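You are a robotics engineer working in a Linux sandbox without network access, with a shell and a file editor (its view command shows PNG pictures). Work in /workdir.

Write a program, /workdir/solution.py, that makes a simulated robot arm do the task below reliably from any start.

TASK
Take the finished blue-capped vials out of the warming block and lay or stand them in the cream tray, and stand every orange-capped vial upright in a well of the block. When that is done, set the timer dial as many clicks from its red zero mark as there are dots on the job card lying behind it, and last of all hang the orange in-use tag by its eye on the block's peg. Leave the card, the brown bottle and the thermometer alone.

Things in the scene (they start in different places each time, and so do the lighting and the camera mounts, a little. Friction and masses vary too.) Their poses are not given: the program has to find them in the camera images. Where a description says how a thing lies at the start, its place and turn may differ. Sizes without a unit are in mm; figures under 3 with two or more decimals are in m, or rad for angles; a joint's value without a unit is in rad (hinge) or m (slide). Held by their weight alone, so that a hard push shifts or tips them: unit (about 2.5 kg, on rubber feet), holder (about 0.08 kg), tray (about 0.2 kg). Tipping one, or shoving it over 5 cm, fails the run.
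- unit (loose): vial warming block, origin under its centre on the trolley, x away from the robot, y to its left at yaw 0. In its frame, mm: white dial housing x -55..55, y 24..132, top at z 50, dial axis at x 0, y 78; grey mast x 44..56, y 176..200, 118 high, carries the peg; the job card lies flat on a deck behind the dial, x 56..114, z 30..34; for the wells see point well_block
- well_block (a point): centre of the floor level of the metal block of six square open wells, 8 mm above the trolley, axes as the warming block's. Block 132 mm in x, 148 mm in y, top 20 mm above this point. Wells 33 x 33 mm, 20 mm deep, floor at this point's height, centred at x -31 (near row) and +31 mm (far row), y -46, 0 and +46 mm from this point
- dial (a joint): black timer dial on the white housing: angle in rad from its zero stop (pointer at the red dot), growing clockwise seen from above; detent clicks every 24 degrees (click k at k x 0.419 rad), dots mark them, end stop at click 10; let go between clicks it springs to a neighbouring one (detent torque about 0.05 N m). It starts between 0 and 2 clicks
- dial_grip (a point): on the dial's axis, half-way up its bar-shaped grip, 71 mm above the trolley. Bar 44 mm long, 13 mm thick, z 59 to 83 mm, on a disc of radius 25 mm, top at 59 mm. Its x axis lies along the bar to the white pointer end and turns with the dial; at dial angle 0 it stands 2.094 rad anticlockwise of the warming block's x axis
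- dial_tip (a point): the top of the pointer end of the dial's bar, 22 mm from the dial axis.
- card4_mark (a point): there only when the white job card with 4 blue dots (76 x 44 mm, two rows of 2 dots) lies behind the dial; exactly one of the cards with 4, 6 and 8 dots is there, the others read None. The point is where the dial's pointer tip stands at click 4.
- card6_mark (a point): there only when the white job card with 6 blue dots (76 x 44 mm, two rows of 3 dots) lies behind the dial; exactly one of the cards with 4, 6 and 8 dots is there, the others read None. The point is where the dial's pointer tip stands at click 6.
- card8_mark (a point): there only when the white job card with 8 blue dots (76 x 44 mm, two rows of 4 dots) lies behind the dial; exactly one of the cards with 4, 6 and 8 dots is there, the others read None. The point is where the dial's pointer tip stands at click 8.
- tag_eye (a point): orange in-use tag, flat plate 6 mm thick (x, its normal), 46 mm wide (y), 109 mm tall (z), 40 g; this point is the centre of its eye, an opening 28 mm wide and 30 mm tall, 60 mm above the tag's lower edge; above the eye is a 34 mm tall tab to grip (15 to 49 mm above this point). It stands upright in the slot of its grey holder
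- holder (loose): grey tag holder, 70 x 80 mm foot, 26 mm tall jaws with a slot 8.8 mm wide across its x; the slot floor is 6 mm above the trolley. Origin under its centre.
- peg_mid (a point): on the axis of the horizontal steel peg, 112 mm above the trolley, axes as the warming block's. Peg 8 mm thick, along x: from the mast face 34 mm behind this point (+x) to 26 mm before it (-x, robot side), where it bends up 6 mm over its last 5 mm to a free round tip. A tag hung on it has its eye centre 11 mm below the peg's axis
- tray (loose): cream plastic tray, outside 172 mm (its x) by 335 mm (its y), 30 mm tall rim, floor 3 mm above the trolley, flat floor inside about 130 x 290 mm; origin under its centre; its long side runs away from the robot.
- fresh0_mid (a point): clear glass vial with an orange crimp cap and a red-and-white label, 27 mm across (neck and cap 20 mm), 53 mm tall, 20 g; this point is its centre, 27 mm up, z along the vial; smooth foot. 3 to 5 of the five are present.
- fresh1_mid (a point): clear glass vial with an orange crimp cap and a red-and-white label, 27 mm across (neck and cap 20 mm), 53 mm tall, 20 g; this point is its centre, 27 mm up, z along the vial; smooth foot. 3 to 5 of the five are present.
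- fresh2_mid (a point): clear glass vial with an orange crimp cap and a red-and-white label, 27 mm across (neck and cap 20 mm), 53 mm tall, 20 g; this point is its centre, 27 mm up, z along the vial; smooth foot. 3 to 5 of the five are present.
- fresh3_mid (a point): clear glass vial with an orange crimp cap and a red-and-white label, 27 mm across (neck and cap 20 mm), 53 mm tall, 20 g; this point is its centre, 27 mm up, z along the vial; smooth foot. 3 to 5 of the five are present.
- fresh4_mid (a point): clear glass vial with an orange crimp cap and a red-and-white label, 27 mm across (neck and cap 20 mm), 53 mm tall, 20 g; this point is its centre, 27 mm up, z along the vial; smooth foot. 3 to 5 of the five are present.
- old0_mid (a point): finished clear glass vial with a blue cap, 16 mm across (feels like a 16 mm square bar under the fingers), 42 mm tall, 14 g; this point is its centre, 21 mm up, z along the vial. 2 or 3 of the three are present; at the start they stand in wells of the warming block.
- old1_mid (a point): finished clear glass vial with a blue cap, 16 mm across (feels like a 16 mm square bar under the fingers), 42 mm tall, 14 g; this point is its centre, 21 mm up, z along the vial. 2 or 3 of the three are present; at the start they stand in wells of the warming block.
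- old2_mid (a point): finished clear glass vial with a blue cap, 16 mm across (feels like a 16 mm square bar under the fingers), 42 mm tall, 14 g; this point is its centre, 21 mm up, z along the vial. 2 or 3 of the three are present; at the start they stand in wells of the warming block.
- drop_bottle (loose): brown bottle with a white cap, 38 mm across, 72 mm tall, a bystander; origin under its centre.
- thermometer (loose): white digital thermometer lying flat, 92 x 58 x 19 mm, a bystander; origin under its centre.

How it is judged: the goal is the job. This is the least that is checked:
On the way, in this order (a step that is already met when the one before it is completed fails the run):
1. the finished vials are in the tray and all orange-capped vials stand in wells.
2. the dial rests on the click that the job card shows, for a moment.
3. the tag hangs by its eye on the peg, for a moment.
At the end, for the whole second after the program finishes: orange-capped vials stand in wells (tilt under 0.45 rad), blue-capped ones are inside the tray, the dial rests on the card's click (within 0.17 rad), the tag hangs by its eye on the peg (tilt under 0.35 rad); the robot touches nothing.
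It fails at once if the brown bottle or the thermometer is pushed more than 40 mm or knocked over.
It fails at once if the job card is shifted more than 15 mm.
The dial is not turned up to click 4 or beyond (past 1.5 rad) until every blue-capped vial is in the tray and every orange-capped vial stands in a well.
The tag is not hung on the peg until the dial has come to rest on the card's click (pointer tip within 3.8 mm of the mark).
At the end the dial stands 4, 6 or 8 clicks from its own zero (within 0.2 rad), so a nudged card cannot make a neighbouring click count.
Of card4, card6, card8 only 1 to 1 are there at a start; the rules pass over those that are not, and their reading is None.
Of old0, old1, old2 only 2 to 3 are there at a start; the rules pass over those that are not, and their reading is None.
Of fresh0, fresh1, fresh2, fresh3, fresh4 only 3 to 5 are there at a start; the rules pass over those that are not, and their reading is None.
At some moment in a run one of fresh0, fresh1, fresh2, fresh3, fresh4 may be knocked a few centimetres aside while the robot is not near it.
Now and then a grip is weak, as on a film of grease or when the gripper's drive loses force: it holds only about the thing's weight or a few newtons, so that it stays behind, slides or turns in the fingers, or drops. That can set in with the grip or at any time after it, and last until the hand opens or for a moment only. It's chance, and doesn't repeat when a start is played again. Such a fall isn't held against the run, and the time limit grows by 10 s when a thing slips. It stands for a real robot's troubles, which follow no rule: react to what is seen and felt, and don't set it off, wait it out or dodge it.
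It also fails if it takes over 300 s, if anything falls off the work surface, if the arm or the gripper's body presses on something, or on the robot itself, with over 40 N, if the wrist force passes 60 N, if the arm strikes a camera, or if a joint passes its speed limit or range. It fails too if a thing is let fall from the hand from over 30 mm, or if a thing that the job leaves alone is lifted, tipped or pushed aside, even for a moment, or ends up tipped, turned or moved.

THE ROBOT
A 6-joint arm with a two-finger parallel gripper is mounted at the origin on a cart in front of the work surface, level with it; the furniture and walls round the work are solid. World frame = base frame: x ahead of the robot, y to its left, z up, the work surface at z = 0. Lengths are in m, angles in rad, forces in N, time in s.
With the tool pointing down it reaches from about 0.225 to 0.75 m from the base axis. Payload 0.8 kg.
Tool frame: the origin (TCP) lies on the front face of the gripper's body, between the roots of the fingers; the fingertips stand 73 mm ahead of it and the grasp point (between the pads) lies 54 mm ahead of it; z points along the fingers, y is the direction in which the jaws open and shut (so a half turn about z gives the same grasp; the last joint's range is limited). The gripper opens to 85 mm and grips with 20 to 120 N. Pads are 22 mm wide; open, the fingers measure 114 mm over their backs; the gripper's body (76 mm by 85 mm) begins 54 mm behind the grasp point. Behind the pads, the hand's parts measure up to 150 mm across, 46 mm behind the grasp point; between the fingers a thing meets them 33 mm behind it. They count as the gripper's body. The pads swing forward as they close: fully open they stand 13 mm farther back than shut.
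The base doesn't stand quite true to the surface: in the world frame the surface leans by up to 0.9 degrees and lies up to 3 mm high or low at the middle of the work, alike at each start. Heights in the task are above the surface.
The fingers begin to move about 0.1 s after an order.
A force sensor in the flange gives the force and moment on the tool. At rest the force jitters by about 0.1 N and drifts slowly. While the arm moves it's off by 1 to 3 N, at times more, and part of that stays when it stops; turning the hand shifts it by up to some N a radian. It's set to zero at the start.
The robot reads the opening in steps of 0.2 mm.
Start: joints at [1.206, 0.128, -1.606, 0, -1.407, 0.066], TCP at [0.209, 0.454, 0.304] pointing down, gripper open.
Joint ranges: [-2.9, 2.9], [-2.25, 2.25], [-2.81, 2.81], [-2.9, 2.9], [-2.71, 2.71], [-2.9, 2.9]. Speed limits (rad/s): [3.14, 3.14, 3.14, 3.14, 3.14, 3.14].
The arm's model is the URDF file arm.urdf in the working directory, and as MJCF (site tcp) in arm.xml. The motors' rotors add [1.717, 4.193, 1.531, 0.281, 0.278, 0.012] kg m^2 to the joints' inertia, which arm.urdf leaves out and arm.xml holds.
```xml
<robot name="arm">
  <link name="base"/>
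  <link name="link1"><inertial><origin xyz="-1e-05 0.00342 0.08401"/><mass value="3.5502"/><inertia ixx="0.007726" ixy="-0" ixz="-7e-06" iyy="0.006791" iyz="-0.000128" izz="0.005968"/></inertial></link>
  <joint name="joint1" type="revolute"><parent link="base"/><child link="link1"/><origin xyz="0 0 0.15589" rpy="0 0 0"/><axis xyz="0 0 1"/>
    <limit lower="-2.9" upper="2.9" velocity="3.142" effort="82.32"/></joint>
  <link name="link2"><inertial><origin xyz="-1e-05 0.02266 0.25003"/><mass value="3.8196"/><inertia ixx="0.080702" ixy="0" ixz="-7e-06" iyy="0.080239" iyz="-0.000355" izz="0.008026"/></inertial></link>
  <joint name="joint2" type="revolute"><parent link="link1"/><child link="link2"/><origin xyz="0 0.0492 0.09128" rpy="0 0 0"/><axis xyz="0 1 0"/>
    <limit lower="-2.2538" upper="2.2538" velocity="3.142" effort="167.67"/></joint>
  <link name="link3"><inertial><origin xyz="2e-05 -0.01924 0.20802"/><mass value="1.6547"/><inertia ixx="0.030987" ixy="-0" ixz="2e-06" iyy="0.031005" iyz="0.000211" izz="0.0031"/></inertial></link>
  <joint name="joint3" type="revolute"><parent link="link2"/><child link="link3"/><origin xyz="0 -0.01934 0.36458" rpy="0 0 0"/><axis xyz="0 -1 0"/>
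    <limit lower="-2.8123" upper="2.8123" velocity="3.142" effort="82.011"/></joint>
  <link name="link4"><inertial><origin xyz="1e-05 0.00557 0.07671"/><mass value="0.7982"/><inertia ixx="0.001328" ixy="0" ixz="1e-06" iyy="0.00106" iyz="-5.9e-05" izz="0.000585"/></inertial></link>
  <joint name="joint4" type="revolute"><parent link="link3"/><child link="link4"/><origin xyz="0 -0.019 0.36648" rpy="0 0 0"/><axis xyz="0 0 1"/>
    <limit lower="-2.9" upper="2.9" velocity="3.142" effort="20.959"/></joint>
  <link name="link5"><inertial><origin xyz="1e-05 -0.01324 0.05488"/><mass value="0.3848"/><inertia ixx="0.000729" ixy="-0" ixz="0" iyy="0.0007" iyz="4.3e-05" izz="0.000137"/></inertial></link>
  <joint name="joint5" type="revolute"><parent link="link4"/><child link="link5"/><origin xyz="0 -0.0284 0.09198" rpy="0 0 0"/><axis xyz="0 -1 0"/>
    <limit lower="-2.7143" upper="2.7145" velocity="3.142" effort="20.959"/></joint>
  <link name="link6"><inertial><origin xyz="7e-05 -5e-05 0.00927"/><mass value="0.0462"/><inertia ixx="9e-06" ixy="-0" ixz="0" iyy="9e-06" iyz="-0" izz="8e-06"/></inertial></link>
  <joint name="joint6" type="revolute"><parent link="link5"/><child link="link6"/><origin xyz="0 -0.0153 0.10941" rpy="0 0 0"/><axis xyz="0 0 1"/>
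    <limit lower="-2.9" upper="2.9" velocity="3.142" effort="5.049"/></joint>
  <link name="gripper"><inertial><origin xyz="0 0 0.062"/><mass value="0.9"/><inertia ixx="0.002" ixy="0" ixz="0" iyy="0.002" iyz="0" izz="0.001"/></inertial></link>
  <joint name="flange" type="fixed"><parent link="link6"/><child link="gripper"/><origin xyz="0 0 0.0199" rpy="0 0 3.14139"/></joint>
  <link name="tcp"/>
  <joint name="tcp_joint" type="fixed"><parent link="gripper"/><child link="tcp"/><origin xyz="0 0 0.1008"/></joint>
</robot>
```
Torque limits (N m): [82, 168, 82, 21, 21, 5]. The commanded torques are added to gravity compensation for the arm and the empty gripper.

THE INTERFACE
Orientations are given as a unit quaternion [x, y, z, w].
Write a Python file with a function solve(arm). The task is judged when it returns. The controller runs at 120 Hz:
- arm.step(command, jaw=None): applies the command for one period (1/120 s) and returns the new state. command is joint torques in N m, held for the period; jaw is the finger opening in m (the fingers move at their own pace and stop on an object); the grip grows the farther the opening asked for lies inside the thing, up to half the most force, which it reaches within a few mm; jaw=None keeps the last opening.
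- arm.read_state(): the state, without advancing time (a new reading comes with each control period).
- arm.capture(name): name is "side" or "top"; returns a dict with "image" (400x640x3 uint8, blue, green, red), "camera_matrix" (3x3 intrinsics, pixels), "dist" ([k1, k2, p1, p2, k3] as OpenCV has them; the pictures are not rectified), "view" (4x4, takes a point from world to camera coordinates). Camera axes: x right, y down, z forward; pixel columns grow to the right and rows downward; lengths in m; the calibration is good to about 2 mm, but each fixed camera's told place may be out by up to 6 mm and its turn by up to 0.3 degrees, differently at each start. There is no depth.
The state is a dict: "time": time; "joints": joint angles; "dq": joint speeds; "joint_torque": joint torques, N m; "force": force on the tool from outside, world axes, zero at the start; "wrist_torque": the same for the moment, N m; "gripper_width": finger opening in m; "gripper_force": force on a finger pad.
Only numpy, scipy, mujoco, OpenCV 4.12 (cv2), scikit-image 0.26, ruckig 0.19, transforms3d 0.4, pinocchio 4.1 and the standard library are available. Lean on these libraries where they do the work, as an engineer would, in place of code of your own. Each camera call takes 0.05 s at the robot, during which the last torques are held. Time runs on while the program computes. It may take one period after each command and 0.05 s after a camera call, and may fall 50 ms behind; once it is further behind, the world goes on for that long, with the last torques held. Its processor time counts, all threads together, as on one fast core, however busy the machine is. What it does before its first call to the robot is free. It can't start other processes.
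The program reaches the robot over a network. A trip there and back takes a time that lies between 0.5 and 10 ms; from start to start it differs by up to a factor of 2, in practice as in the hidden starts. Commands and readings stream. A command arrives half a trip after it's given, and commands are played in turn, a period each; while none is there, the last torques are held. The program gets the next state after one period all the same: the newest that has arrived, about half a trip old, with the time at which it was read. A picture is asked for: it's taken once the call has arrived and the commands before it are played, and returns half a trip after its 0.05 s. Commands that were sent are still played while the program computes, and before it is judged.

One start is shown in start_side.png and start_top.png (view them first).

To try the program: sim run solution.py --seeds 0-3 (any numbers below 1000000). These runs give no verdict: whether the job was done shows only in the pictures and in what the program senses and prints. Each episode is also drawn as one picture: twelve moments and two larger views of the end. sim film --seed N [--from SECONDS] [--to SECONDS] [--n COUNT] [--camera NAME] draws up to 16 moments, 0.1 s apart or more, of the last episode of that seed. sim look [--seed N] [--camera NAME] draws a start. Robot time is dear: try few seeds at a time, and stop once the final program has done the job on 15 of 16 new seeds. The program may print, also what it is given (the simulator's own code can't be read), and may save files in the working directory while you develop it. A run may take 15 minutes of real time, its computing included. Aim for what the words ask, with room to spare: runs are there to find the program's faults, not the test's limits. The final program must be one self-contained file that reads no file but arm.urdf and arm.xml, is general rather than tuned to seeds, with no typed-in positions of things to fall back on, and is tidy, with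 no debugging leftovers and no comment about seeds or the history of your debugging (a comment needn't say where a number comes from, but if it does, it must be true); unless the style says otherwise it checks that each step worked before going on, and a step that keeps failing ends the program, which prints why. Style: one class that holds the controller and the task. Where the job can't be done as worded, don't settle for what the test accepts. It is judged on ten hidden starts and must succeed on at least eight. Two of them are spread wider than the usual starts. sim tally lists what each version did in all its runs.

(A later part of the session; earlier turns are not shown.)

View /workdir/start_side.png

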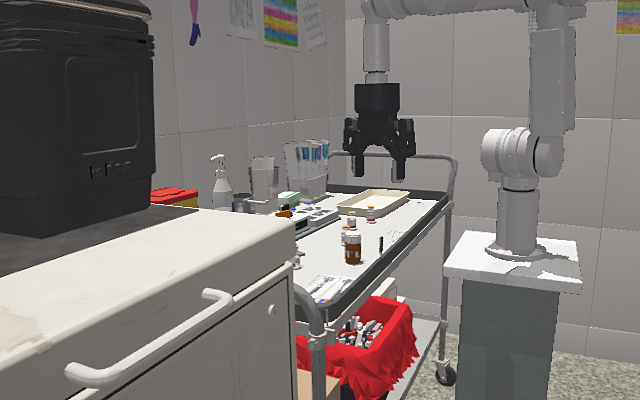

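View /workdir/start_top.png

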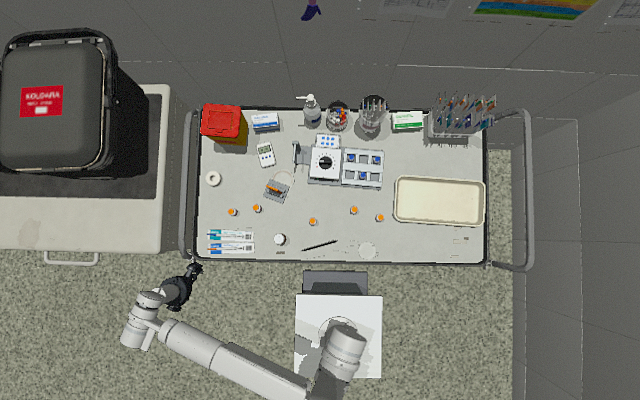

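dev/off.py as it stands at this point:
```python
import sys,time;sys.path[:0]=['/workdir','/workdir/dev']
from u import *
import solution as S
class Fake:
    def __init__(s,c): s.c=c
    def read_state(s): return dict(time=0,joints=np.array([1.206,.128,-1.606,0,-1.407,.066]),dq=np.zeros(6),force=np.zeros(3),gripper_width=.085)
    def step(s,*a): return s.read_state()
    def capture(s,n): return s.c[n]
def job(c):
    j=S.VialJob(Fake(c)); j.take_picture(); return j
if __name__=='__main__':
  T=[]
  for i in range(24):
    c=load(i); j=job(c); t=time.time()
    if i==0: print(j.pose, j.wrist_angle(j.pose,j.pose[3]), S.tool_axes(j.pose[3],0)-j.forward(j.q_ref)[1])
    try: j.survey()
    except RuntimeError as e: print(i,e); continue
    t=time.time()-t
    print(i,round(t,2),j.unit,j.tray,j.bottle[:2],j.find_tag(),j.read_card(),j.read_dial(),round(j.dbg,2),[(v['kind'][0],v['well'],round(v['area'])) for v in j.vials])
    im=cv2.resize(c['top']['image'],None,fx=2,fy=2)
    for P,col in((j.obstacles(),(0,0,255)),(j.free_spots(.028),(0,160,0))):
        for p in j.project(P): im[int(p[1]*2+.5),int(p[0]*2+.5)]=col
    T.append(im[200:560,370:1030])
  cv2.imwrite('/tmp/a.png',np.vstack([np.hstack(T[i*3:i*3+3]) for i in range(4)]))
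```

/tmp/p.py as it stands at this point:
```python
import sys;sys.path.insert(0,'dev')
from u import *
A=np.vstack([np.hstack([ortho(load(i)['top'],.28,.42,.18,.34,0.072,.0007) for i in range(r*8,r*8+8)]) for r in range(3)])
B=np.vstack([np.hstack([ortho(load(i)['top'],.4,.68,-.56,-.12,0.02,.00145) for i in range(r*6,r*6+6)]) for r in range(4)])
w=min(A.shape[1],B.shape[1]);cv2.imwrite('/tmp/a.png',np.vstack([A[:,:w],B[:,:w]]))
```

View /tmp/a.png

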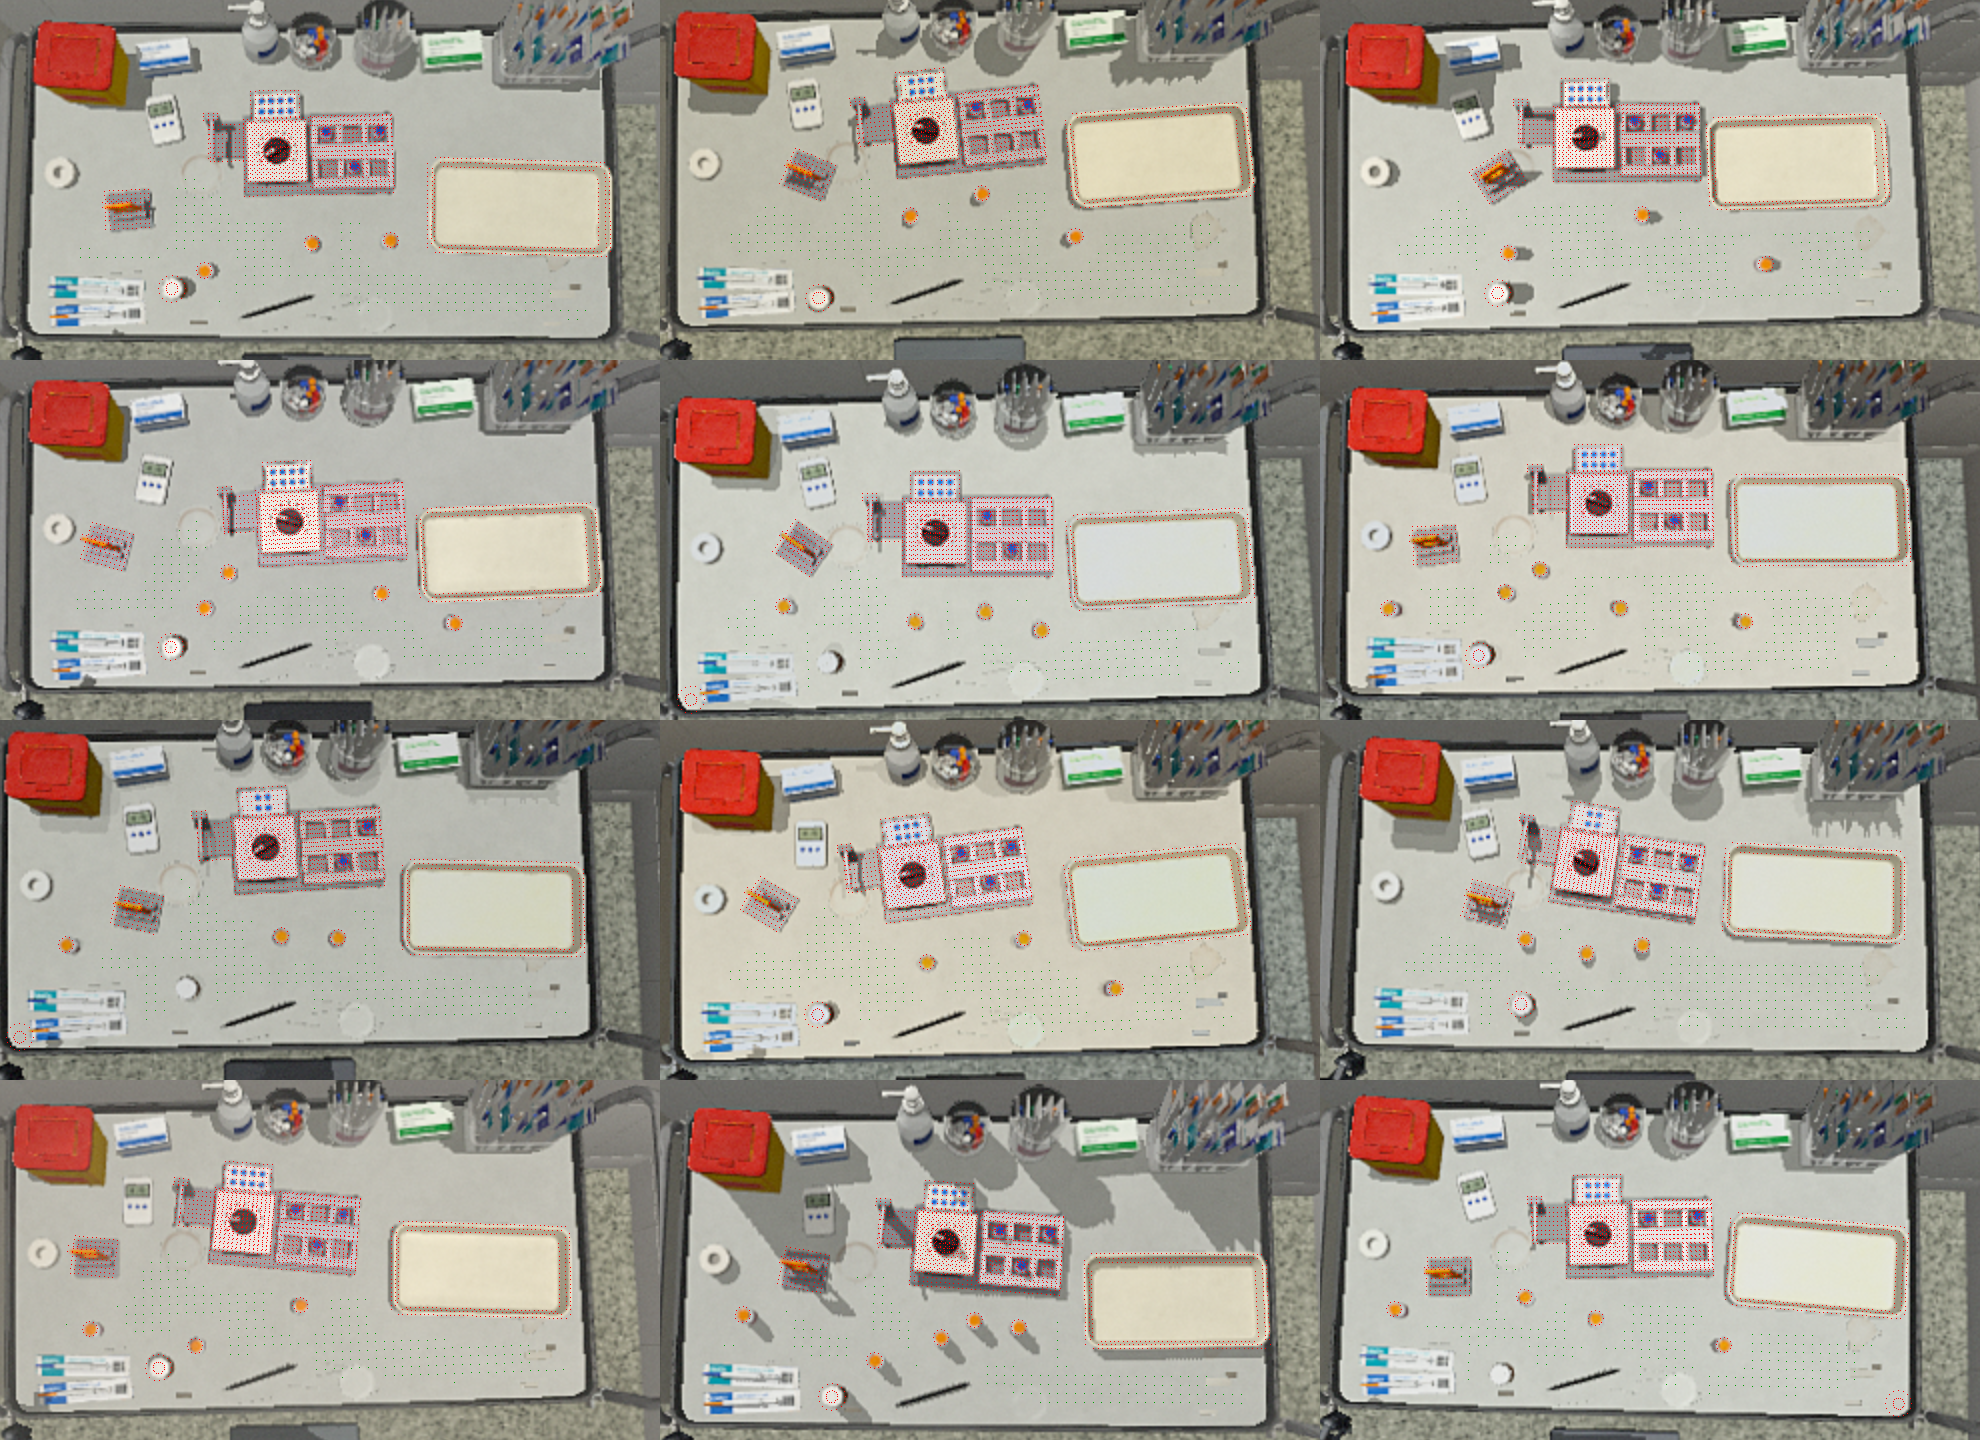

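```bash
cd /workdir; cat > /tmp/p.py <<'E'
import sys;sys.path.insert(0,'dev')
from off import *
T=[]
for i in range(24):
    c=load(i); j=job(c); ce=max(j.blobs(j.orange,.07),key=lambda b:b[1])[0].astype(int)
    sl=np.s_[ce[1]-9:ce[1]+10,ce[0]-15:ce[0]+16]
    b,g,r=cv2.split(c['top']['image'].astype('f4'))
    o2=np.clip(((r-b)/(r+b+20)-.15)/.5,0,1)
    T.append(cv2.resize(np.vstack([c['top']['image'][sl],cv2.cvtColor((j.orange[sl]*255).astype('u1'),8),cv2.cvtColor((o2[sl]*255).astype('u1'),8)]),None,fx=8,fy=8,interpolation=0))
    if i in(6,15): print(c['top']['image'][ce[1]-4:ce[1]+5,ce[0]],c['top']['image'][ce[1]-4:ce[1]+5,ce[0]+5])
cv2.imwrite('/tmp/a.png',np.vstack([np.hstack(T[i*8:i*8+8]) for i in range(3)]))
E
python /tmp/p.py
```

View /tmp/a.png

```text
[[163 160 154]
 [160 154 147]
 [168 154 146]
 [131 171 190]
 [ 48 160 206]
 [ 47 124 182]
 [ 60  97 137]
 [118 111 108]
 [135 129 123]] [[170 165 162]
 [164 161 157]
 [160 156 150]
 [162 154 149]
 [132 128 129]
 [ 58  75 106]
 [ 51  88 131]
 [ 69  92 120]
 [120 113 108]]
[[171 170 169]
 [174 172 169]
 [149 146 146]
 [ 86 162 203]
 [ 60 146 192]
 [ 72  79 110]
 [ 66 114 184]
 [ 78 116 176]
 [ 80  89 103]] [[170 170 170]
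 [175 175 172]
 [146 147 145]
 [ 82 106 154]
 [ 53  89 147]
 [ 63  89 133]
 [ 61 123 200]
 [ 65 111 174]
 [108 113 116]]
```

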